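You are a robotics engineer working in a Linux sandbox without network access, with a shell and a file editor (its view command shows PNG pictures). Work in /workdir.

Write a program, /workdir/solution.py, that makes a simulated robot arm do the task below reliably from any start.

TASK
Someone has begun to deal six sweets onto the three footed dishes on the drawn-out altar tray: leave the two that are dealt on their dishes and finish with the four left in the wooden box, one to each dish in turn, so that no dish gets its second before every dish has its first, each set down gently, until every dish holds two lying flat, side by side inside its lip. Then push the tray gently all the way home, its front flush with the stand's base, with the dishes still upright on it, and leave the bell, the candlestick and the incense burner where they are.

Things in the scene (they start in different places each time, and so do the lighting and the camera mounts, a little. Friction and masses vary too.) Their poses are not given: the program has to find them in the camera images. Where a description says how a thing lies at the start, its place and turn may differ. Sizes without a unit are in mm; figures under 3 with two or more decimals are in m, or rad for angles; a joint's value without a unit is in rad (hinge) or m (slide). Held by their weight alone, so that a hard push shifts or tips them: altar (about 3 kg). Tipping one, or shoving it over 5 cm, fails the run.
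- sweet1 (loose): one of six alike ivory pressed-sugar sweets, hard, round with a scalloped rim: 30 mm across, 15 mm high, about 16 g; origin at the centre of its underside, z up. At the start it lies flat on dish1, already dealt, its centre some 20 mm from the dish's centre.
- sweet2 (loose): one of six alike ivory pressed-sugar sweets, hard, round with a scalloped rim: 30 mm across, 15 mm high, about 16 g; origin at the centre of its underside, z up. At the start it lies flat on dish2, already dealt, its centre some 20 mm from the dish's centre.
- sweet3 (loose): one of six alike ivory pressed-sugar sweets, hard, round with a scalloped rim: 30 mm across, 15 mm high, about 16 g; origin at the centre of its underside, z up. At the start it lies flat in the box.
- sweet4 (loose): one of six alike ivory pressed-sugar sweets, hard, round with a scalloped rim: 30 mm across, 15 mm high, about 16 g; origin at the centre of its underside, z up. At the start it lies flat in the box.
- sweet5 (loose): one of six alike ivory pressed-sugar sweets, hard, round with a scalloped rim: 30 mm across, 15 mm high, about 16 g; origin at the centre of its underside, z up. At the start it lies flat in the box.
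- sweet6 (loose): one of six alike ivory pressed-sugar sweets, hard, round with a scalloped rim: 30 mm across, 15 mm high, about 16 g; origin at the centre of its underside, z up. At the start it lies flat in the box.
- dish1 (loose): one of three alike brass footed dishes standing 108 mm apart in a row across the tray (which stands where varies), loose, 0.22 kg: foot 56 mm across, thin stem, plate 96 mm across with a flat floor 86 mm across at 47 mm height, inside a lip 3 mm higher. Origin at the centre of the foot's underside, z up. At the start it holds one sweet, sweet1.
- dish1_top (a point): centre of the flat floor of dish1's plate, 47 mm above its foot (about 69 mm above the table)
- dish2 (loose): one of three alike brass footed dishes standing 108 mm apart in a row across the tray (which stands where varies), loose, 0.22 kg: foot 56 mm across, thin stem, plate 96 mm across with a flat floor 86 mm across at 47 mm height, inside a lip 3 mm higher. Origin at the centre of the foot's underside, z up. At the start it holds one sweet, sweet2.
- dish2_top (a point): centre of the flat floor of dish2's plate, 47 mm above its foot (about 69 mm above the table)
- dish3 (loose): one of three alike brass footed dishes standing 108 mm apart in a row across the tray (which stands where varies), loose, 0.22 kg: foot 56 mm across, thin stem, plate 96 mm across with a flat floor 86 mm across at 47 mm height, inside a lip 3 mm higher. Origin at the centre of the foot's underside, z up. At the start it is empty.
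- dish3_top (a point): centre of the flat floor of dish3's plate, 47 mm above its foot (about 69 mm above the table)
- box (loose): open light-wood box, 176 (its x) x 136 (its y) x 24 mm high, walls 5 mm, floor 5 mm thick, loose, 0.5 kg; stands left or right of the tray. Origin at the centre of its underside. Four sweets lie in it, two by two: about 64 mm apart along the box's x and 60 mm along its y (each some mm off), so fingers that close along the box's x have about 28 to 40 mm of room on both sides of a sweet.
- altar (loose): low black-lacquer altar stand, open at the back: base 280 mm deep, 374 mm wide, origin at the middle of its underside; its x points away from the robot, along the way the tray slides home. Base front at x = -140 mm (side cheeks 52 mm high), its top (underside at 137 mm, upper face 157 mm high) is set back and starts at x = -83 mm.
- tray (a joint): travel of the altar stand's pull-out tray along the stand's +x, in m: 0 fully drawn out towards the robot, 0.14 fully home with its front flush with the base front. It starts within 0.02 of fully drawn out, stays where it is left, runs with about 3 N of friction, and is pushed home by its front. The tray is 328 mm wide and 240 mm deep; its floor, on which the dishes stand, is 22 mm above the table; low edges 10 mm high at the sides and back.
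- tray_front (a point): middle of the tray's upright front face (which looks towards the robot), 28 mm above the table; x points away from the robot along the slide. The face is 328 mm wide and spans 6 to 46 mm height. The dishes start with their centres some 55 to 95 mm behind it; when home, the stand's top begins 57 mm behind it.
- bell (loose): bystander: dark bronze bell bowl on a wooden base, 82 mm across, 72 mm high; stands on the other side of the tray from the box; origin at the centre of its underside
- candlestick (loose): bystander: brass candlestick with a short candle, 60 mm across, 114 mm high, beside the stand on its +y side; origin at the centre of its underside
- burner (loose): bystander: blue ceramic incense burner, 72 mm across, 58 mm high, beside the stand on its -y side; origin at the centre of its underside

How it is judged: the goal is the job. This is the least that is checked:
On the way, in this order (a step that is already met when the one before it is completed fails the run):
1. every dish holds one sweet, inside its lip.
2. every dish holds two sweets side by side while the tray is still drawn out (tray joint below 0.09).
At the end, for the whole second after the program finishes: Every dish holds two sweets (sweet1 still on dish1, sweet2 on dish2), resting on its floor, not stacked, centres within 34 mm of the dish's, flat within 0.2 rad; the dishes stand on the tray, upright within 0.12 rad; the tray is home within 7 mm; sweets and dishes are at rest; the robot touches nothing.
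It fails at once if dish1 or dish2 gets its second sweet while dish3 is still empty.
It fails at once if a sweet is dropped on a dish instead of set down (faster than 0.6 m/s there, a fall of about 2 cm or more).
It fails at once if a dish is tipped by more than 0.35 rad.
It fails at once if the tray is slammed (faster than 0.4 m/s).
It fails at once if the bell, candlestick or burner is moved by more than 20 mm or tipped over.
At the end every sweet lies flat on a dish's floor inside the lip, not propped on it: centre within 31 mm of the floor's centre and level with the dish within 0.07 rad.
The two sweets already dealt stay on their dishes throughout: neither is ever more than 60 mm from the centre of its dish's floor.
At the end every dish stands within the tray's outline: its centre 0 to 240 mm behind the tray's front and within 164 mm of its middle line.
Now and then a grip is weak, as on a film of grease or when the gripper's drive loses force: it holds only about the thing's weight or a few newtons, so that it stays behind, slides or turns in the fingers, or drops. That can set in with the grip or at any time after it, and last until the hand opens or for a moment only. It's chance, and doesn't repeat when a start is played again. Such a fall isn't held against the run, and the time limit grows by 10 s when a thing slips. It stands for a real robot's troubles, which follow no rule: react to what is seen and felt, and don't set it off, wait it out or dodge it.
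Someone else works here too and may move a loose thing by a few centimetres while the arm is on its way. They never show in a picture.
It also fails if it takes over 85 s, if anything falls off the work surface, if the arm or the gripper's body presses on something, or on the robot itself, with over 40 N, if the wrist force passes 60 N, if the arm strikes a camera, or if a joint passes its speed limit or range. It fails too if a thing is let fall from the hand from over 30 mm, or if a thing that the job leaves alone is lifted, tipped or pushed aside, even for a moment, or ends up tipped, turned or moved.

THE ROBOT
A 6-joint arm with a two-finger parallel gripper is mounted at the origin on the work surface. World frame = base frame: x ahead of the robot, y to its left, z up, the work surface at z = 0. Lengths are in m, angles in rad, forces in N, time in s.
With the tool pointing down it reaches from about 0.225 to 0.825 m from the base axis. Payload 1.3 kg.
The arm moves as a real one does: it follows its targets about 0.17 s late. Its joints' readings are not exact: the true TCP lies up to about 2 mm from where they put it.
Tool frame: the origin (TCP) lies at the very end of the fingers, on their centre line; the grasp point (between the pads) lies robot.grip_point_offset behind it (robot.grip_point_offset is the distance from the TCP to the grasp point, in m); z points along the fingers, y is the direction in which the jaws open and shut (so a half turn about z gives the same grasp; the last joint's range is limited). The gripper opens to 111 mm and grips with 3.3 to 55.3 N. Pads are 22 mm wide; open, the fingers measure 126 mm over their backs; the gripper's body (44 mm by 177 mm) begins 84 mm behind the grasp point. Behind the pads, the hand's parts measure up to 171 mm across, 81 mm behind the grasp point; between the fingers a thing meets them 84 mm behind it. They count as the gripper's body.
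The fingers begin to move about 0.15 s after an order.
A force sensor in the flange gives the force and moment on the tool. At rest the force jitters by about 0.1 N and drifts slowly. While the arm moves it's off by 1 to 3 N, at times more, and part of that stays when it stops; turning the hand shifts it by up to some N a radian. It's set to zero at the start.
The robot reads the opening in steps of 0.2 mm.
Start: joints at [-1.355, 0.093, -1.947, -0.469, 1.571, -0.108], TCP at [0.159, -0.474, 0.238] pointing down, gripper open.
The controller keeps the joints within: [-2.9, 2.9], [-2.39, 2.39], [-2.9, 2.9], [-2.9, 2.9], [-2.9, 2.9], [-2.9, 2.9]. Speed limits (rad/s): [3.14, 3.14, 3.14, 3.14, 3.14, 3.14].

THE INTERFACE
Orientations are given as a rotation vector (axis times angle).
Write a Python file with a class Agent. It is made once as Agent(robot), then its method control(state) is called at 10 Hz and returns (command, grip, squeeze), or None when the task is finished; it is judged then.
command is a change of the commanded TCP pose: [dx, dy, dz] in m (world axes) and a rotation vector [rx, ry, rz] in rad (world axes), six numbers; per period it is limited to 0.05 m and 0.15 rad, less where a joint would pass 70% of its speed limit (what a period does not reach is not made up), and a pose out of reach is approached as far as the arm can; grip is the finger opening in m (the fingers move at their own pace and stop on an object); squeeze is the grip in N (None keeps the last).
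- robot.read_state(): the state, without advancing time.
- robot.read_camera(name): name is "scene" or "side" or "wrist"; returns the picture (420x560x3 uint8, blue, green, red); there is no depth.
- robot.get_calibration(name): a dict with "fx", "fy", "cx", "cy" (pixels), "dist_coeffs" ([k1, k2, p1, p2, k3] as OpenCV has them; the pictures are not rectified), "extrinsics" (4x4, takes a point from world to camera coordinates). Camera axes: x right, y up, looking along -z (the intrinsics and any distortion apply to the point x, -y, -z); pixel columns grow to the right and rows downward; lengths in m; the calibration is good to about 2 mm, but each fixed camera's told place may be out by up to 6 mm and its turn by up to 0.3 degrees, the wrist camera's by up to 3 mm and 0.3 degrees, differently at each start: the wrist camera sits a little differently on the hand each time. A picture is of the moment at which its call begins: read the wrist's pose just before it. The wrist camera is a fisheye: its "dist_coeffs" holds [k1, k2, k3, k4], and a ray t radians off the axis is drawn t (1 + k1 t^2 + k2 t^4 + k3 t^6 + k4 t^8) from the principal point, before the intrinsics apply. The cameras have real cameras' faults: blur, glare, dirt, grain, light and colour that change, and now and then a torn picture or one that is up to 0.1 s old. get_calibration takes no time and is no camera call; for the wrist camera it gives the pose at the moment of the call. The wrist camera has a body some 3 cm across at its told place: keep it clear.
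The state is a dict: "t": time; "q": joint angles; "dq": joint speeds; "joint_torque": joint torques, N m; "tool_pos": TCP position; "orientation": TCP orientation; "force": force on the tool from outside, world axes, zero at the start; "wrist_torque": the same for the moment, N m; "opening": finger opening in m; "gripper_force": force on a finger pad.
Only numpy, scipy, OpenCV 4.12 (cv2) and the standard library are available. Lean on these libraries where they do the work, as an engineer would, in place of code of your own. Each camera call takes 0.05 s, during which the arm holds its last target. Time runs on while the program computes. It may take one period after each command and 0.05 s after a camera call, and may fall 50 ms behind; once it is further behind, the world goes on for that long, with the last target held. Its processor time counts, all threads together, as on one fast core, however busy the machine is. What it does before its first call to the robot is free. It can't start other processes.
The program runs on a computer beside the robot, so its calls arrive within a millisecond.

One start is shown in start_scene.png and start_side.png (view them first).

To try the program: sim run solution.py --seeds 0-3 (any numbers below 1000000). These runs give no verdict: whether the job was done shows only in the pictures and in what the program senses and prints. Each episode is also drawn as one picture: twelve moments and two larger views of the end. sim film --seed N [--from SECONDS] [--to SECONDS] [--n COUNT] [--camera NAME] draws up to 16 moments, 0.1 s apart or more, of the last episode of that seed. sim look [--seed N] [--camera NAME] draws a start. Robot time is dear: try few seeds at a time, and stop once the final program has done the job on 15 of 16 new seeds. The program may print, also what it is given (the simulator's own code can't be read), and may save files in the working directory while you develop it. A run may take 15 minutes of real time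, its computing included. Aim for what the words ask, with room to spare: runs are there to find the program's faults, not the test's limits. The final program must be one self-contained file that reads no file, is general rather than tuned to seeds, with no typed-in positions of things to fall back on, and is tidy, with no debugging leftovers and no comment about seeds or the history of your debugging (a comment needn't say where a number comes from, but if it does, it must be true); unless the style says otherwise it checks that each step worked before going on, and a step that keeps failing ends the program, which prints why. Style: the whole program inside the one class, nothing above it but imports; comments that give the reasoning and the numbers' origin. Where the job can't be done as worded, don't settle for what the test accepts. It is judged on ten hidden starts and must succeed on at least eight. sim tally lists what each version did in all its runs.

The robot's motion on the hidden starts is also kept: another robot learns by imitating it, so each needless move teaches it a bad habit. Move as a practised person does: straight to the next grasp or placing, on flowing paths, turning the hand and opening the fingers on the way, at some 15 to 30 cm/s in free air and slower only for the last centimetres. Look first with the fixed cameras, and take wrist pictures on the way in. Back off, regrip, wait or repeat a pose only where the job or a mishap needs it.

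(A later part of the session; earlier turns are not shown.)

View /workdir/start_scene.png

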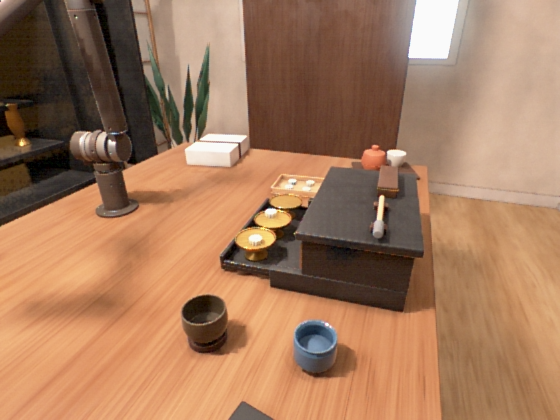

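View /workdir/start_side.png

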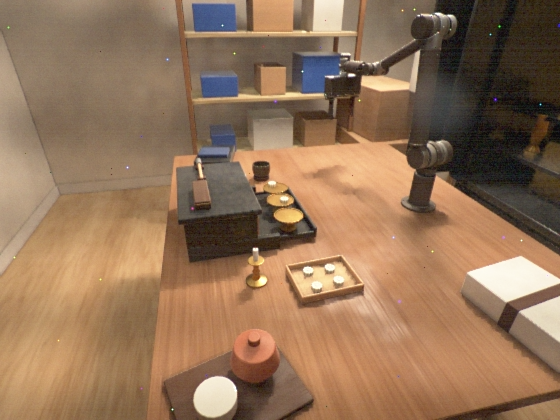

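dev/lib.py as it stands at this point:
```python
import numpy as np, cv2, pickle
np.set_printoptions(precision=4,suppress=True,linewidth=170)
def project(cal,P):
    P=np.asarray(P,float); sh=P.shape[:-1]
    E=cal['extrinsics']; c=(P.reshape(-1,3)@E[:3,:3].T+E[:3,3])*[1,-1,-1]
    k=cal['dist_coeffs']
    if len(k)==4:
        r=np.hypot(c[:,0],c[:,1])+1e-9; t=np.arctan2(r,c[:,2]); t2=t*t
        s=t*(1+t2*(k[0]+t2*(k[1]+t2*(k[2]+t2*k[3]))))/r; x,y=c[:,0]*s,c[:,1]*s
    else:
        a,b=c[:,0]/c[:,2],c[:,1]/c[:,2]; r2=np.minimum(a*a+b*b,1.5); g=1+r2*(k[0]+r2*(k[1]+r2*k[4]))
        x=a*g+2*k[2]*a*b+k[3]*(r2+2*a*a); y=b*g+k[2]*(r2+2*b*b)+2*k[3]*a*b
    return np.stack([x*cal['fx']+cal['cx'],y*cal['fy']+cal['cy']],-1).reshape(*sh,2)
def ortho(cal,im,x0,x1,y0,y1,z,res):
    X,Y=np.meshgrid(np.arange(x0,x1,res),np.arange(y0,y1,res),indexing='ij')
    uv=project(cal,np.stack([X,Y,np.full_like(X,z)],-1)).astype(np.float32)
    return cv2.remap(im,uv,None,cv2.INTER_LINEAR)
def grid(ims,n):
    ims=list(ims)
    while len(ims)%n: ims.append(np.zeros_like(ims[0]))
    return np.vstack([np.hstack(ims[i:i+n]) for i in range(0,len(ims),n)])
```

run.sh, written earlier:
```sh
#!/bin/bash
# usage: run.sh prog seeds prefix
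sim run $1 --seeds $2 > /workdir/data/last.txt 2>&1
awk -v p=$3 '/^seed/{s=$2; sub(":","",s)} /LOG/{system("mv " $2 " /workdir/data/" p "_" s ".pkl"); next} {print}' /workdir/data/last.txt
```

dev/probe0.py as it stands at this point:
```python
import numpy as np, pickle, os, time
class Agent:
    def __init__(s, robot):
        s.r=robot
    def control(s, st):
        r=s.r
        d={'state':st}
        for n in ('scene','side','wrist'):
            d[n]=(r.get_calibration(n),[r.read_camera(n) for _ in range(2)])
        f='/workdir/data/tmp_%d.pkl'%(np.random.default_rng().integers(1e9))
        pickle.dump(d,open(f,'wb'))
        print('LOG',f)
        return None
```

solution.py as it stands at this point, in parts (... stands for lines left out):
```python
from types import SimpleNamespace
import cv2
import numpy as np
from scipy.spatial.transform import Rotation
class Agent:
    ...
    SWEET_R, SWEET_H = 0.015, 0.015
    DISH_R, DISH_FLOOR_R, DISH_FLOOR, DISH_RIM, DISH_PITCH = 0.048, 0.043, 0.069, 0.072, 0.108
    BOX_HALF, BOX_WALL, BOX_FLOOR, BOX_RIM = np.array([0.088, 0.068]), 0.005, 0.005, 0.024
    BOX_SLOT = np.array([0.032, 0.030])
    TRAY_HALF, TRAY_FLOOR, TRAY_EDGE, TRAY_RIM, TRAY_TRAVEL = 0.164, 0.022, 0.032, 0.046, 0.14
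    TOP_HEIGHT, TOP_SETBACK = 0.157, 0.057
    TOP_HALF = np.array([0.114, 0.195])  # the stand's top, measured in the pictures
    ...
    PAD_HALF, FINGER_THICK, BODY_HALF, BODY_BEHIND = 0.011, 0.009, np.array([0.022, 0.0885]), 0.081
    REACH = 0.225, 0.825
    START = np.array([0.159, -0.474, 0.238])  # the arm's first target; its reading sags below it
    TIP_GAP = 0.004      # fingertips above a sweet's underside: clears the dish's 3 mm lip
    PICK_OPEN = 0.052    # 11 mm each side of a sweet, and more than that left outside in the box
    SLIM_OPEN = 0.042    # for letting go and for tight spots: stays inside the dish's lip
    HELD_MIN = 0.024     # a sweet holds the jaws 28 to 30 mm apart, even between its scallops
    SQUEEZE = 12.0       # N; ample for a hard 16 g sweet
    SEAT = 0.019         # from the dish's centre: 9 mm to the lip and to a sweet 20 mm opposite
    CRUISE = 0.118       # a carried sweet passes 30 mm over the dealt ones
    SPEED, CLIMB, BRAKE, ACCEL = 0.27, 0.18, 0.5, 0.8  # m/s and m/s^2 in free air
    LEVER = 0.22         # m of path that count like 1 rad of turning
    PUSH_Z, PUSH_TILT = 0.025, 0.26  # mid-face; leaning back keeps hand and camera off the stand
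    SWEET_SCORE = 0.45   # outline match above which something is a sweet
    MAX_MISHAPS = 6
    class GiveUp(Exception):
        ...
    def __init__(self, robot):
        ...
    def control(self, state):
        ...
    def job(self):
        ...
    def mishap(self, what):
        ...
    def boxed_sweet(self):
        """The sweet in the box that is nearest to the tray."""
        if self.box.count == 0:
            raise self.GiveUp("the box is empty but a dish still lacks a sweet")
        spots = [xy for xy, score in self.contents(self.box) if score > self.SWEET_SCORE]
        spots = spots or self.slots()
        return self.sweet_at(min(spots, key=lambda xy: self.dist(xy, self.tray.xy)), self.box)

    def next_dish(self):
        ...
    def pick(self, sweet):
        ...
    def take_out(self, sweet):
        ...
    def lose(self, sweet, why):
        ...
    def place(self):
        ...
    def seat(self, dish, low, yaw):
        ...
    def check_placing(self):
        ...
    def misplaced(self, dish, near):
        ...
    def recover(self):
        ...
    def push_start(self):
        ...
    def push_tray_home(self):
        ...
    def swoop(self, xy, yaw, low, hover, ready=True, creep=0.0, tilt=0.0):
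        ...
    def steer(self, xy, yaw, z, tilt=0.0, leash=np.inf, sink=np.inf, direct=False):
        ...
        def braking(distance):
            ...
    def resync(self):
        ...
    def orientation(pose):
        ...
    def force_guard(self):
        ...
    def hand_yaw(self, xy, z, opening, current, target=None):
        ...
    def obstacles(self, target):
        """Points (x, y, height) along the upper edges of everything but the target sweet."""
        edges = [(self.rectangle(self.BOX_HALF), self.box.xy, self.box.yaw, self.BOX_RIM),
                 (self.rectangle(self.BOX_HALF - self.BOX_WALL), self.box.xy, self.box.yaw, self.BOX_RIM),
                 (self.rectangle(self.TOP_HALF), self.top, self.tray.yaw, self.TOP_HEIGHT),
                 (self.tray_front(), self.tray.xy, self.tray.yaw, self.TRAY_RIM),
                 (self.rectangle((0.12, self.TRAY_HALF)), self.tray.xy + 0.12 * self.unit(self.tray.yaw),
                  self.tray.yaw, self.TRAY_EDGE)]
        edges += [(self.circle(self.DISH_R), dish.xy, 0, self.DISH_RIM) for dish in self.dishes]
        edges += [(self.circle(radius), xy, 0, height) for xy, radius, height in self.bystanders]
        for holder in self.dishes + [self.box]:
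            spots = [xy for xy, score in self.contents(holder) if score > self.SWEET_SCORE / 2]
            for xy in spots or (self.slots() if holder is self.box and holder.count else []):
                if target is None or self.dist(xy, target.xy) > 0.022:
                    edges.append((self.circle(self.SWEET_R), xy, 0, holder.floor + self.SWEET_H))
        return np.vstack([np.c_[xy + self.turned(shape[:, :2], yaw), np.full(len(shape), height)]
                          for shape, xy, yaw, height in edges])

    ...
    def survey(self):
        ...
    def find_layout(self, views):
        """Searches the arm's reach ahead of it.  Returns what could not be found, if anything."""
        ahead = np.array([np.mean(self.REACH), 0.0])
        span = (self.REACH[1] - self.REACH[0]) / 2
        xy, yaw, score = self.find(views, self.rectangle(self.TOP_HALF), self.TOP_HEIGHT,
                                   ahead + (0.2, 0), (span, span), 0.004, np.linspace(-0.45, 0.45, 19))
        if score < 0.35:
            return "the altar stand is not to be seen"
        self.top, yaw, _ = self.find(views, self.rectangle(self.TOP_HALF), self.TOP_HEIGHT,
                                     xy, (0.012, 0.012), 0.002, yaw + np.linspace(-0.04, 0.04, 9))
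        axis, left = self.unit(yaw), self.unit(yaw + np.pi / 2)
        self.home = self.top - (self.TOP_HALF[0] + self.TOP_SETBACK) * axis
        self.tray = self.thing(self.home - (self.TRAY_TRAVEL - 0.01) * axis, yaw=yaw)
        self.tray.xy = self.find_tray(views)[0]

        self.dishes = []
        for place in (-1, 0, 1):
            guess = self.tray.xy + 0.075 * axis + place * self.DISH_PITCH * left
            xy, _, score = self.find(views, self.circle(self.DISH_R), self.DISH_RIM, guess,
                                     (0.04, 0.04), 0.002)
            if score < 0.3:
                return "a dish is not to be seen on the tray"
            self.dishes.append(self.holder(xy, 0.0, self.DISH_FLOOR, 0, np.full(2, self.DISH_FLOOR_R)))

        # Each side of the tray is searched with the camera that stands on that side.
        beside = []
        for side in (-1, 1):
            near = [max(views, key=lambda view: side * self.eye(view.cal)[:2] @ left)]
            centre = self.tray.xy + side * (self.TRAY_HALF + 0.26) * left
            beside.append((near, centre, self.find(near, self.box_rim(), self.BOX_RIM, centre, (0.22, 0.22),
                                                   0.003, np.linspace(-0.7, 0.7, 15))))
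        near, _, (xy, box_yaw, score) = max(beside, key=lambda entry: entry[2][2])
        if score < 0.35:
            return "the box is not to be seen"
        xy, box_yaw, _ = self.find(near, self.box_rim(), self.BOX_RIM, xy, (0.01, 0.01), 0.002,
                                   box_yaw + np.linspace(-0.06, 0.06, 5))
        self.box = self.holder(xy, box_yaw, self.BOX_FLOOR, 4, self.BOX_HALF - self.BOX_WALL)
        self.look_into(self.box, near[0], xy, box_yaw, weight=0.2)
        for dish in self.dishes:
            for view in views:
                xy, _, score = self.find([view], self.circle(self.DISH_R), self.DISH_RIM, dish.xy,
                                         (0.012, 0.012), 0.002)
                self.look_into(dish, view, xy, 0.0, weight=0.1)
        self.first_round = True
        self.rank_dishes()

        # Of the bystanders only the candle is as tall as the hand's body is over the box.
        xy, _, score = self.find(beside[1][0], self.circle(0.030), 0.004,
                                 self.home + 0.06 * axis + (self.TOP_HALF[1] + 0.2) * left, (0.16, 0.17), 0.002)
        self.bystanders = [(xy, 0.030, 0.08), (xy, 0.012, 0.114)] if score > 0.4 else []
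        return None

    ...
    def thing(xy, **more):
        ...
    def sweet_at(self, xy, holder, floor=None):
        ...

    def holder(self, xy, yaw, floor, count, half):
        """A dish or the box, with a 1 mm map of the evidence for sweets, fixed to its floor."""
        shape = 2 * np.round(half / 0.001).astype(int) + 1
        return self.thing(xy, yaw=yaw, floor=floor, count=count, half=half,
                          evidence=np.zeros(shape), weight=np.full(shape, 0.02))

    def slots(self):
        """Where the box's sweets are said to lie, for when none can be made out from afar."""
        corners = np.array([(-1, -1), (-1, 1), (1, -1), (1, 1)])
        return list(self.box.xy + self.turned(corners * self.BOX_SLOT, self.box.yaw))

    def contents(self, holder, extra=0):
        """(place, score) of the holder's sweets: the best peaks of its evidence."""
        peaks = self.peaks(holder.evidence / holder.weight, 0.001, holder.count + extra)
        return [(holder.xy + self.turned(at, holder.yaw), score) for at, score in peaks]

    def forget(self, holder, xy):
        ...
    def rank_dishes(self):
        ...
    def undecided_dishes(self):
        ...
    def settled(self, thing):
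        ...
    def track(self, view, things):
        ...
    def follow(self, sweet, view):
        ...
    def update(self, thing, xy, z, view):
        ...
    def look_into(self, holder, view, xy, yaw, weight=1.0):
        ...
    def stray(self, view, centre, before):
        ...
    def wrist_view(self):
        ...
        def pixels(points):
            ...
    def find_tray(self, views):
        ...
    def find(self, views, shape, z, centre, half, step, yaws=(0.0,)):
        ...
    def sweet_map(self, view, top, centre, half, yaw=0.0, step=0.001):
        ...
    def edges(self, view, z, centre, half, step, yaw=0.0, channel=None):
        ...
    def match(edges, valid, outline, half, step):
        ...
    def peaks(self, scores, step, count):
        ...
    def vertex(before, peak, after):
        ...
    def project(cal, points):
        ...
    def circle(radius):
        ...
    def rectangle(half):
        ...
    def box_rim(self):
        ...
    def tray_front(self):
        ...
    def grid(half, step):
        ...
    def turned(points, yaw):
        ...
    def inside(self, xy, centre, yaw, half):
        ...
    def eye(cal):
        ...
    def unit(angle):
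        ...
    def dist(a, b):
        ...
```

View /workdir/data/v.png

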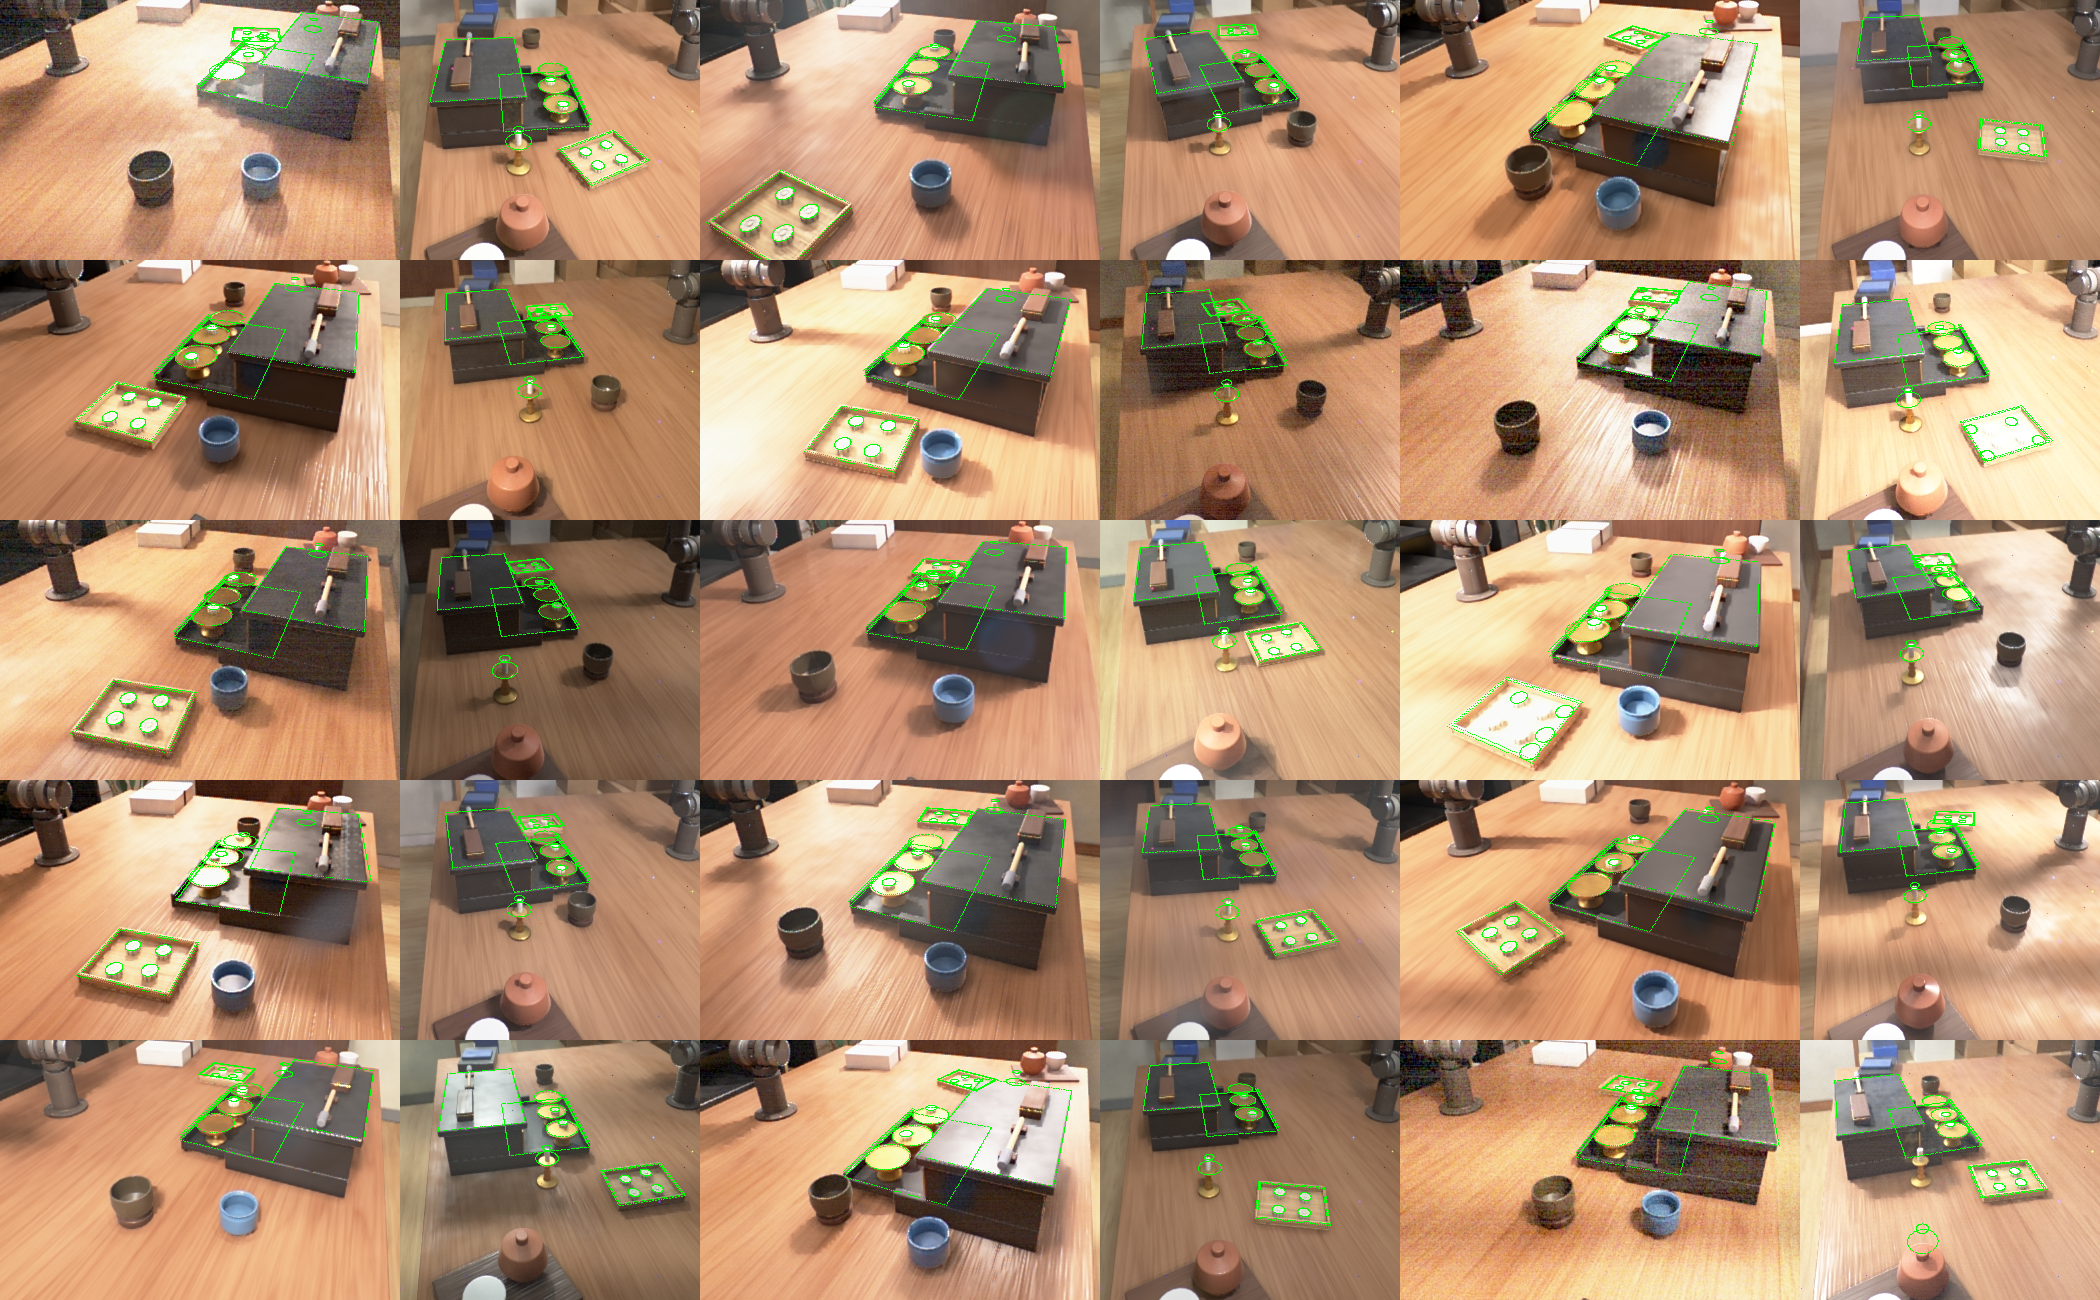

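```bash
cd /workdir; python3 - <<'E'
s=open('solution.py').read()
s=s.replace("""        self.look_into(self.box, near[0], xy, box_yaw, weight=0.2)
""","""        # Glare can hide the boxed sweets from afar, so start from where they are said to lie.
        offsets = np.abs(self.grid(self.box.half, 0.001)) - self.BOX_SLOT
        self.box.evidence = self.box.weight * np.exp(-np.sum(offsets ** 2, axis=-1) / 0.005 ** 2)
""")
s=s.replace("""        spots = [xy for xy, score in self.contents(self.box) if score > self.SWEET_SCORE]
        spots = spots or self.slots()
        return self.sweet_at(min(spots, key=lambda xy: self.dist(xy, self.tray.xy)), self.box)
""","""        spots = self.contents(self.box)
        clear = [xy for xy, score in spots if score > 0.7 * spots[0][1]] or [spots[0][0]]
        return self.sweet_at(min(clear, key=lambda xy: self.dist(xy, self.tray.xy)), self.box)
""")
s=s.replace("""            spots = [xy for xy, score in self.contents(holder) if score > self.SWEET_SCORE / 2]
            for xy in spots or (self.slots() if holder is self.box and holder.count else []):
""","""            for xy, _ in self.contents(holder):
""")
a=s.index("    def slots(self)"); b=s.index("    def contents(")
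s=s[:a]+s[b:]
s=s.replace("(self.TOP_HALF[1] + 0.2) * left, (0.16, 0.17), 0.002)","(self.TOP_HALF[1] + 0.17) * left, (0.16, 0.14), 0.002)")
open('solution.py','w').write(s)
E
cat > dev/logtail.py <<'E'

import pickle, time, copy
Base = Agent
class Agent(Base):
    def __init__(s, robot):
        s.L={'st':[],'im':[]}
        class R:
            grip_point_offset=robot.grip_point_offset
            get_calibration=staticmethod(robot.get_calibration)
            def read_camera(_,n):
                c=robot.get_calibration(n); im=robot.read_camera(n)
                s.L['im'].append(dict(n=n,st=s.state,cal=c,im=im,k=len(s.L['st']),holding=s.holding)); return im
        Base.__init__(s,R())
        s.ev=[]
    def update(s,thing,xy,z,view):
        old=thing.xy.copy(); Base.update(s,thing,xy,z,view)
        s.ev.append((z,old,xy,thing.xy.copy(),thing.variance**.5))
    def control(s,st):
        t=time.process_time(); s.ev=[]
        try: r=Base.control(s,st)
        except Exception:
            import traceback; print(traceback.format_exc()); r=None
        g=s.steps; ph=''
        while g is not None and g.gi_frame is not None: ph=g.gi_code.co_name; g=g.gi_yieldfrom
        s.L['st'].append(dict(st=st,pose=s.pose.copy(),grip=s.grip,ph=ph,cpu=time.process_time()-t,ev=s.ev,cmd=None if r is None else r[0]))
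        if r is None:
            try:
                print('FINAL',[[(np.round((xy-d.xy)*1000).tolist(),round(sc,2)) for xy,sc in s.contents(d)] for d in s.dishes])
                s.L['end']=dict(tray=s.tray,home=s.home,dishes=s.dishes,box=s.box)
            except Exception as e: print(e)
            f='/workdir/data/tmp_%d.pkl'%(np.random.default_rng().integers(1e9))
            pickle.dump(s.L,open(f,'wb')); print('LOG',f)
        return r
E
cat > dev/go.sh <<'E'
#!/bin/bash
cd /workdir; cat solution.py dev/logtail.py $2 > dev/logged.py; dev/run.sh dev/logged.py $1 r
E
cat > dev/show.py <<'E'
from lib import *
import sys
from scipy.spatial.transform import Rotation as Rot
L=pickle.load(open(f'../data/r_{sys.argv[1]}.pkl','rb')); a,b=map(float,sys.argv[2:4])
for x in L['st']:
    st=x['st']
    if a<=st['t']<=b:
        print('%.2f %-6s'%(st['t'],x['ph'][:6]),(x['pose'][:3]*1000).round().astype(int),'%.2f'%x['pose'][3],(st['tool_pos']*1000).round(1),st['force'].round(1),'o%.1f'%(st['opening']*1000),'c%d'%(x['cpu']*1000),
          ' '.join('z%d:%s/%.1f'%(e[0]*1000,((e[2]-e[1])*1000).round().astype(int),e[4]*1000) for e in x['ev']))
E
chmod +x dev/go.sh; time dev/go.sh 5; cd dev; python3 show.py 5 0 16
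```

```text
seed 5: ran (25.61 s, 0.31 s of it while the program computed)
  peaks (forces smoothed over 0.04 s; joint_speed as a share of its limit): {'wrist_N': 12.86, 'joint_speed': 0.29}
  printed:
    22.5 s: the sweet does not lie clear on the dish's floor
    24.0 s: the fingers came down on something
    Traceback (most recent call last):
      File "/workdir/dev/logged.py", line 840, in control
        try: r=Base.control(s,st)
               ~~~~~~~~~~~~^^^^^^
      File "/workdir/dev/logged.py", line 72, in control
        return next(self.steps), self.grip, self.SQUEEZE
               ~~~~^^^^^^^^^^^^
      File "/workdir/dev/logged.py", line 89, in job
        sweet = yield from self.recover()
                ^^^^^^^^^^^^^^^^^^^^^^^^^
      File "/workdir/dev/logged.py", line 268, in recover
        if sweet.holder in (None, self.box):
           ^^^^^^^^^^^^^^^^^^^^^^^^^^^^^^^^
    ValueError: The truth value of an array with more than one element is ambiguous. Use a.any() or a.all()
    
    FINAL [[([11.0, 19.0], 0.95), ([18.0, -17.0], 0.49)], [([14.0, 14.0], 0.95), ([-14.0, -15.0], 0.93)], [([-3.0, -19.0], 0.9)]]
seed 5 drawn, picture: /workdir/pics/film_25_5.png
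1 run
0.00 pick   [ 161 -468  236] -1.23 [ 157.4 -469.9  228.5] [0. 0. 0.] o111.1 c387 
0.51 pick   [ 166 -456  231] -1.19 [ 157.3 -469.3  227.5] [ 0.7  0.9 -1.5] o111.1 c3 
0.61 pick   [ 172 -437  224] -1.14 [ 157.1 -468.8  228.8] [ 0.3 -0.9 -0.1] o107.7 c5 
0.71 pick   [ 181 -413  214] -1.07 [ 160.8 -461.   228.5] [ 0.4 -0.8 -0.2] o93.9 c2 
0.81 pick   [ 190 -388  204] -0.99 [ 166.6 -446.2  223.8] [-0.1  0.1 -0.8] o78.3 c3 
0.91 pick   [ 199 -362  194] -0.91 [ 174.3 -425.7  216.1] [-0.5 -0.9 -0.7] o62.4 c1 
1.01 pick   [ 209 -337  184] -0.84 [ 182.9 -402.1  207.1] [-1.2  0.4  0.7] o53.3 c4 
1.11 pick   [ 218 -311  174] -0.76 [ 192.2 -377.3  197.5] [-2.1 -1.5  0.6] o52.2 c4 
1.21 pick   [ 227 -286  164] -0.69 [ 201.5 -352.1  187.8] [-1.1 -0.9 -0.1] o52.0 c4 
1.31 pick   [ 236 -261  154] -0.61 [ 210.8 -326.8  178. ] [-1.7 -0.2 -1. ] o52.0 c3 
1.41 pick   [ 245 -235  144] -0.54 [ 220.1 -301.5  168.2] [ 0.2 -2.9 -0.7] o52.0 c2 
1.51 pick   [ 255 -210  134] -0.46 [ 229.4 -276.2  158.3] [-1.3 -1.6  0.1] o52.0 c2 
1.61 pick   [ 264 -184  124] -0.38 [ 238.7 -251.   148.4] [-0.5 -1.4 -1.1] o52.0 c4 
1.71 pick   [ 273 -159  118] -0.31 [ 248.  -225.7  138.5] [-1.9 -2.1 -1. ] o52.0 c2 
1.81 pick   [ 282 -134  118] -0.23 [ 257.4 -200.7  130.4] [-1.7 -2.1 -1. ] o52.0 c4 
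1.91 pick   [ 291 -108  118] -0.16 [ 266.6 -175.4  123.7] [-1.  -2.1 -0.6] o52.0 c2 
2.01 pick   [300 -83 118] -0.08 [ 275.8 -150.2  119.8] [-1.4 -2.2  0. ] o52.0 c4 
2.11 pick   [310 -57 118] -0.01 [ 284.7 -124.8  117.5] [-1.  -2.4 -1.1] o52.0 c5 
2.21 pick   [319 -32 118] 0.07 [294.  -99.7 117.2] [-1.8 -1.6 -0.6] o52.0 c2 
2.31 pick   [328  -7 118] 0.15 [302.1 -74.1 117.3] [-2.2 -4.3 -0.3] o52.0 c3 
2.41 pick   [337  19 118] 0.22 [308.7 -48.1 115.8] [-2.8 -4.1 -1.2] o52.0 c2 
2.51 pick   [346  44 118] 0.30 [318.1 -23.3 116.1] [-1.9 -4.  -0.4] o52.0 c4 
2.61 pick   [356  70 118] 0.37 [327.2   1.5 116.2] [-1.2 -4.  -0.5] o52.0 c2 
2.71 pick   [365  95 118] 0.45 [336.4  26.4 116.3] [-1.7 -3.9 -0.5] o52.0 c5 
2.81 pick   [374 120 118] 0.52 [345.7  51.3 116.4] [-1.3 -3.7 -0.1] o52.0 c4 
2.91 pick   [383 146 118] 0.60 [355.1  76.2 116.5] [-1.2 -4.4 -0.9] o52.0 c2 
3.01 pick   [392 171 118] 0.68 [365.1 101.3 117. ] [-1.  -5.6 -1. ] o52.0 c3 
3.11 pick   [401 196 118] 0.75 [374.8 126.5 117.3] [-1.8 -5.1 -0.2] o52.0 c2 
3.21 pick   [411 222 118] 0.83 [384.  151.6 117.2] [-0.3 -5.4  0.5] o52.0 c1 
3.31 pick   [420 247 118] 0.90 [393.4 176.8 117.2] [-1.4 -5.4  0.3] o52.0 c1 
3.41 pick   [429 273 118] 0.98 [402.7 202.  117.2] [-2.4 -4.8 -1. ] o52.0 c2 
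3.51 pick   [438 298 118] 1.05 [412.  227.3 117.1] [-1.1 -4.8 -0.8] o52.0 c3 
3.61 pick   [447 323 118] 1.13 [421.4 252.5 117. ] [-1.2 -5.3 -0.5] o52.0 c2 
3.71 pick   [456 349 118] 1.21 [430.7 277.8 116.9] [ 0.5 -5.3 -1. ] o52.0 c5 
3.81 pick   [467 381 118] 1.30 [440.  303.1 116.8] [-0.2 -5.3 -1.4] o52.0 c41 z24:[ 0 -5]/6.1 z20:[-2  3]/5.9
3.96 pick   [475 406 102] 1.37 [450.1 338.9 116.7] [-0.3 -6.4  0.3] o52.0 c48 z24:[-1 -2]/5.0 z20:[-2  2]/4.8
4.11 pick   [479 420  76] 1.41 [460.7 371.3 116.2] [-0.6 -6.5  0.3] o52.0 c51 z24:[-1  0]/4.2 z20:[-2  2]/4.0
4.26 pick   [479 423  51] 1.42 [467.6 398.3 103.6] [ 1.2 -4.7  0.7] o52.0 c44 z24:[-1  1]/3.6 z20:[-2  2]/3.4
4.41 pick   [479 423  38] 1.42 [469.8 415.5  79.2] [ 1.2 -5.2 -0. ] o52.0 c38 z24:[-1  1]/2.9 z20:[-1  2]/2.9
4.56 pick   [478 426  37] 1.42 [471.8 421.1  55.4] [ 0.5 -6.1 -1.6] o52.0 c39 z24:[-3  0]/2.0 z20:[-1  5]/2.1
4.71 pick   [478 425  18] 1.42 [474.7 423.3  41.5] [ 0.7 -5.7 -1. ] o52.0 c46 z24:[ 1 -1]/1.3 z20:[-1 -1]/1.5
4.86 pick   [478 425   9] 1.42 [478.4 424.3  37.8] [ 0.4 -5.5  0.7] o52.0 c52 z24:[1 0]/1.0 z20:[0 0]/1.1
5.01 pick   [478 425   9] 1.42 [479.1 425.3  23.5] [ 0.7 -5.5 -0.6] o52.0 c0 
5.11 pick   [478 425   9] 1.42 [480.5 426.7  17.4] [ 1.4 -4.9 -0.6] o52.0 c0 
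5.21 pick   [478 425   9] 1.42 [479.3 426.   12.2] [ 0.6 -5.8  0.2] o52.0 c0 
5.31 pick   [478 425   9] 1.42 [479.1 425.9  11.1] [ 1.8 -6.1 -0.6] o52.0 c0 
5.41 pick   [478 425   9] 1.42 [478.6 425.7  10.4] [ 1.7 -5.5 -0.5] o52.0 c0 
5.51 pick   [478 425   9] 1.42 [478.4 425.5  10.1] [ 1.7 -6.4 -0.7] o48.6 c0 
5.61 pick   [478 425   9] 1.42 [478.1 425.4   9.9] [ 1.3 -6.4 -1.4] o34.8 c0 
5.71 pick   [478 425   9] 1.42 [478.1 425.3   9.8] [ 1.6 -6.7 -0.2] o29.4 c0 
5.81 place  [478 425  17] 1.42 [478.1 425.3   9.8] [ 1.6 -6.7 -0.3] o29.4 c2 
5.91 place  [479 421  32] 1.41 [478.1 425.3   9.8] [ 1.5 -6.5 -0.1] o29.4 c4 
6.01 place  [481 410  48] 1.39 [476.7 424.2   9.9] [ 1.2 -5.4 -1.5] o29.4 c2 
6.11 place  [486 392  65] 1.36 [474.8 422.8  18.5] [ 0.6 -5.6 -2.5] o29.4 c2 
6.21 place  [492 367  83] 1.31 [476.4 419.5  36.2] [ 0.7 -5.2 -1.3] o29.4 c2 
6.31 place  [499 340  99] 1.27 [480.  405.7  52.8] [ 0.1 -4.9 -1.9] o29.4 c4 
6.41 place  [505 314 111] 1.22 [485.9 385.2  70.5] [ 0.9 -5.8 -0.9] o29.4 c2 
6.51 place  [512 288 117] 1.18 [493.  360.8  87.6] [ 1.5 -5.9 -1.4] o29.4 c4 
6.61 place  [518 262 118] 1.13 [500.  335.1 101.6] [ 0.1 -5.1 -1.9] o29.4 c3 
6.71 place  [525 236 118] 1.09 [507.  309.  110.9] [ 0.4 -5.3 -0.5] o29.4 c4 
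6.81 place  [532 209 118] 1.04 [513.7 282.5 115.2] [-0.5 -4.7  0.4] o29.4 c1 
6.91 place  [538 183 118] 1.00 [519.6 255.6 115.9] [ 0.8 -4.6 -1.4] o29.4 c2 
7.01 place  [545 157 118] 0.95 [526.  229.1 115.9] [-0.4 -4.9 -1. ] o29.4 c2 
7.11 place  [553 123 118] 0.89 [532.8 203.1 116.1] [-0.9 -4.9 -1.3] o29.4 c18 z72:[2 3]/5.8
7.26 place  [559  99 118] 0.85 [542.9 163.6 116.2] [-0.3 -6.  -0.5] o29.4 c23 z72:[1 0]/4.8 z46:[-2  0]/5.4
7.41 place  [563  86 112] 0.83 [551.2 129.7 116.2] [-0.6 -5.5 -0.3] o29.4 c29 z72:[1 2]/5.3 z72:[ 2 -1]/4.0 z46:[0 0]/4.1
7.56 place  [564  84  99] 0.82 [556.7 104.2 116.2] [-0.4 -5.2 -0.7] o29.4 c25 z72:[1 0]/3.8 z72:[ 1 -1]/3.3 z46:[0 0]/3.1
7.71 place  [565  84  98] 0.82 [562.4  88.8 116.6] [-1.3 -6.  -0.1] o29.4 c23 z72:[ 1 -1]/2.6 z72:[ 1 -1]/2.5 z46:[0 0]/2.3
7.86 place  [565  83  85] 0.82 [564.6  84.8 105.7] [-0.6 -5.5 -1.4] o29.4 c28 z72:[ 0 -1]/1.4 z72:[1 0]/1.6 z46:[0 0]/1.7
8.01 place  [565  83  78] 0.82 [565.7  84.3 100.4] [-0.4 -4.6  0.3] o29.4 c23 z72:[0 0]/1.1 z72:[0 0]/1.1 z46:[1 0]/1.3
8.16 place  [565  83  75] 0.82 [564.6  83.8  88.4] [-0.7 -5.1 -0.7] o29.4 c0 
8.26 place  [565  83  72] 0.82 [565.4  83.5  82.6] [-0.4 -4.  -0.6] o29.4 c0 
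8.36 place  [565  83  71] 0.82 [565.1  83.3  77.6] [-0.  -5.  -0.3] o29.4 c0 
8.46 place  [565  83  71] 0.82 [565.3  83.3  74.4] [-0.5 -4.3 -1.3] o29.4 c0 
8.56 place  [565  83  73] 0.82 [566.5  83.5  74. ] [-0.9 -4.4  2.8] o29.4 c0 
8.66 place  [565  83  73] 0.82 [566.9  83.5  73.9] [-1.8 -4.8  3.3] o29.4 c0 
8.76 place  [565  83  73] 0.82 [566.1  83.5  72.9] [-0.3 -5.1 -0.1] o32.8 c0 
8.86 check_ [565  83  81] 0.82 [565.   83.4  72.2] [-0.7 -5.3 -0.3] o40.8 c0 
8.96 check_ [565  88  96] 0.82 [563.9  83.2  71.4] [-1.  -5.  -0.4] o41.9 c0 
9.06 check_ [563 100 110] 0.82 [560.8  82.9  71.8] [-0.6 -4.6 -1.7] o41.9 c0 
9.16 pick   [560 133 123] 0.86 [560.7  83.6  82.4] [-0.9 -5.7 -0.8] o41.9 c28 z72:[-1  1]/1.1 z72:[0 0]/1.0 z46:[0 0]/1.3
9.31 pick   [558 158 124] 0.90 [561.2  95.4 101.5] [-0.8 -6.2 -0.5] o41.9 c4 
9.41 pick   [556 184 118] 0.94 [560.2 114.7 111.8] [-0.7 -5.5 -1.4] o45.5 c2 
9.51 pick   [554 211 118] 0.98 [558.8 140.7 118.4] [-0.6 -5.9 -0.2] o51.3 c3 
9.61 pick   [553 238 118] 1.02 [557.3 166.4 121.9] [ 0.3 -5.5  1.7] o52.0 c4 
9.71 pick   [551 265 118] 1.07 [555.4 193.  121.7] [ 0.6 -5.4 -0.1] o52.0 c1 
9.81 pick   [549 292 118] 1.11 [553.6 219.8 121.4] [-0.9 -5.3 -0.2] o52.0 c2 
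9.91 pick   [547 319 118] 1.15 [551.9 246.7 121.4] [-0.  -5.5 -0.7] o52.0 c1 
10.01 pick   [545 346 118] 1.19 [550.2 273.6 121.4] [-0.  -6.  -0.1] o52.0 c3 
10.11 pick   [544 383 118] 1.25 [548.5 300.5 121.4] [ 1.1 -5.6 -0.5] o52.0 c52 z24:[ 6 -2]/1.2 z20:[ 4 -2]/5.8
10.26 pick   [543 412 102] 1.30 [544.  339.3 121.4] [-0.3 -7.3 -0.9] o52.0 c56 z24:[ 5 -3]/1.4 z20:[ 1 -1]/4.8
10.41 pick   [542 427  76] 1.32 [540.8 377.6 121.1] [-0.8 -5.5 -0.1] o52.0 c56 z24:[3 0]/1.5 z20:[0 0]/4.2
10.56 pick   [542 429  51] 1.32 [538.2 407.8 108.6] [-1.3 -4.7  0.5] o52.0 c51 z24:[2 1]/1.6 z20:[0 1]/3.6
10.71 pick   [542 430  38] 1.32 [536.4 425.3  84.4] [-0.1 -5.3 -0.5] o52.0 c54 z24:[2 0]/1.6 z20:[0 1]/3.0
10.86 pick   [542 430  37] 1.32 [537.5 431.3  60.6] [ 0.6 -5.4 -1.7] o52.0 c56 z24:[1 0]/1.5 z20:[-1  1]/2.2
11.01 pick   [542 430  18] 1.32 [541.  431.6  45.6] [ 0.6 -6.  -1.4] o52.0 c40 z24:[1 0]/1.3 z20:[0 1]/1.5
11.16 pick   [542 431   9] 1.32 [544.  431.6  41. ] [ 1.  -5.8  0.3] o52.0 c48 z24:[1 1]/1.0 z20:[0 1]/1.1
11.31 pick   [542 431   9] 1.32 [541.9 430.7  23.4] [ 0.8 -5.3 -1.6] o52.0 c0 
11.41 pick   [542 431   9] 1.32 [542.  431.1  15.5] [ 1.  -5.  -0.2] o52.0 c0 
11.51 pick   [542 431   9] 1.32 [541.5 430.9  10.9] [ 0.2 -5.8 -0.8] o52.0 c0 
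11.61 pick   [542 431   9] 1.32 [541.9 431.2  10.4] [ 1.1 -5.2  0. ] o52.0 c0 
11.71 pick   [542 431   9] 1.32 [541.9 431.3  10.1] [ 0.4 -5.3 -0.2] o48.6 c0 
11.81 pick   [542 431   9] 1.32 [541.9 431.3  10.1] [-0.  -5.9 -0.7] o34.8 c0 
11.91 pick   [542 431   9] 1.32 [541.9 431.3  10. ] [-0.1 -6.  -0.3] o29.4 c0 
12.01 place  [542 431  17] 1.32 [541.9 431.3  10. ] [ 0.4 -5.1  0.2] o29.4 c3 
12.11 place  [542 427  32] 1.32 [541.9 431.3  10. ] [ 0.8 -5.4  0.4] o29.4 c2 
12.21 place  [542 415  48] 1.31 [540.8 430.4  10.1] [ 2.  -4.9  0.3] o29.4 c0 
12.31 place  [541 395  65] 1.28 [537.6 428.   16.7] [ 0.3 -4.4 -2.8] o29.4 c1 
12.41 place  [541 368  83] 1.26 [539.4 421.9  35.2] [ 1.2 -4.8 -0.3] o29.4 c2 
12.51 place  [541 341 100] 1.23 [539.5 407.2  52.1] [-0.4 -4.5 -1.3] o29.4 c1 
12.61 place  [541 314 111] 1.20 [540.1 384.8  69.9] [-0.  -4.5 -1.5] o29.4 c0 
12.71 place  [540 287 117] 1.17 [540.9 359.2  87.3] [-0.4 -5.  -1.8] o29.4 c2 
12.81 place  [540 260 118] 1.14 [541.2 332.6 101.4] [ 0.5 -5.  -1. ] o29.4 c1 
12.91 place  [540 233 118] 1.11 [541.1 305.4 110.7] [ 0.4 -5.3 -1.5] o29.4 c3 
13.01 place  [540 206 118] 1.08 [540.  277.6 114.1] [-0.9 -5.6 -0.4] o29.4 c5 
13.11 place  [539 179 118] 1.05 [539.7 250.2 115.5] [-0.2 -5.1 -2. ] o29.4 c2 
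13.21 place  [539 152 118] 1.02 [539.4 223.2 115.9] [-0.3 -5.3 -1.8] o29.4 c2 
13.31 place  [539 125 118] 0.99 [539.1 196.2 116.1] [ 0.2 -5.  -1.8] o29.4 c2 
13.41 place  [538  98 118] 0.96 [538.9 169.3 116.3] [-0.5 -4.7 -1. ] o29.4 c1 
13.51 place  [538  71 118] 0.93 [538.7 142.4 116.4] [-0.5 -5.7 -0.8] o29.4 c2 
13.61 place  [538  44 118] 0.91 [538.4 115.5 116.5] [-0.8 -4.8 -0.4] o29.4 c1 
13.71 place  [537   4 118] 0.86 [538.2  88.5 116.5] [-0.7 -4.3 -1.6] o29.4 c20 z72:[0 1]/1.3 z72:[-1 -1]/1.2 z46:[-1  0]/1.5
13.86 place  [537 -27 118] 0.83 [538.2  47.8 116.6] [-0.6 -4.9 -0.7] o29.4 c28 z72:[ 0 -1]/1.4 z72:[ 0 -2]/1.4 z46:[0 0]/1.6
14.01 place  [537 -48 118] 0.81 [537.6   9.4 116.6] [-0.2 -4.4 -0.9] o29.4 c32 z72:[-1 -8]/5.6 z72:[  1 -12]/1.6 z72:[ 0 -3]/1.5 z46:[0 0]/1.7
14.16 place  [538 -57 105] 0.80 [536.6 -23.5 116.6] [-1.6 -6.2 -1.4] o29.4 c35 z72:[1 6]/4.4 z72:[ 1 -1]/1.7 z72:[ 0 -4]/1.6 z46:[8 0]/1.8
14.31 place  [538 -54  98] 0.80 [535.5 -46.8 116.9] [-0.9 -5.7 -1.6] o29.4 c29 z72:[1 3]/3.3 z72:[ 1 -1]/1.7 z72:[ 1 -3]/1.7 z46:[-1  0]/1.8
14.46 place  [539 -53  85] 0.80 [538.  -56.6 112. ] [-0.8 -5.5 -0.5] o29.4 c28 z72:[1 1]/1.9 z72:[ 1 -1]/1.5 z72:[ 2 -2]/1.6 z46:[8 0]/1.6
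14.61 place  [539 -52  78] 0.80 [538.7 -54.6 102.1] [-0.3 -4.4 -0.3] o29.4 c24 z72:[1 1]/1.2 z72:[1 0]/1.0 z72:[2 0]/1.3 z46:[-2  0]/1.3
14.76 place  [539 -52  75] 0.80 [538.4 -53.3  88.9] [-0.9 -5.4  0.1] o29.4 c0 
14.86 place  [539 -52  72] 0.80 [539.3 -52.8  82.9] [-0.2 -4.7 -0.3] o29.4 c0 
14.96 place  [539 -52  71] 0.80 [539.2 -52.2  77.7] [-1.1 -4.5  0.1] o29.4 c0 
15.06 place  [539 -52  71] 0.80 [539.4 -52.   74.4] [-1.3 -4.7 -0.6] o29.4 c0 
15.16 place  [539 -52  74] 0.80 [540.9 -52.2  74.3] [-2.2 -4.7  3.5] o29.4 c1 
15.26 place  [539 -52  74] 0.80 [541.3 -52.3  74.3] [-2.8 -4.9  4.7] o29.4 c0 
15.36 place  [539 -52  74] 0.80 [540.1 -52.   72.9] [-0.3 -5.3 -1. ] o32.8 c0 
15.46 pick   [539 -52  82] 0.80 [538.9 -51.6  72.1] [-0.5 -5.1 -0.2] o40.8 c3 
15.56 pick   [539 -47  96] 0.81 [537.6 -51.4  71.1] [-0.9 -5.  -0.8] o41.9 c2 
15.66 pick   [537 -35 110] 0.83 [534.8 -51.1  72.5] [ 0.  -5.9 -2. ] o45.5 c1 
15.76 pick   [535 -17 121] 0.86 [534.6 -50.7  83.6] [-0.7 -5.6 -2.1] o51.3 c1 
15.86 pick   [533   6 124] 0.89 [535.  -42.1  97.5] [-0.3 -5.7 -0.8] o52.0 c2 
15.96 pick   [530  32 121] 0.93 [533.8 -27.9 109.2] [-0.5 -6.  -1.3] o52.0 c2 

real	0m44.005s
user	0m0.056s
sys	0m0.003s
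```

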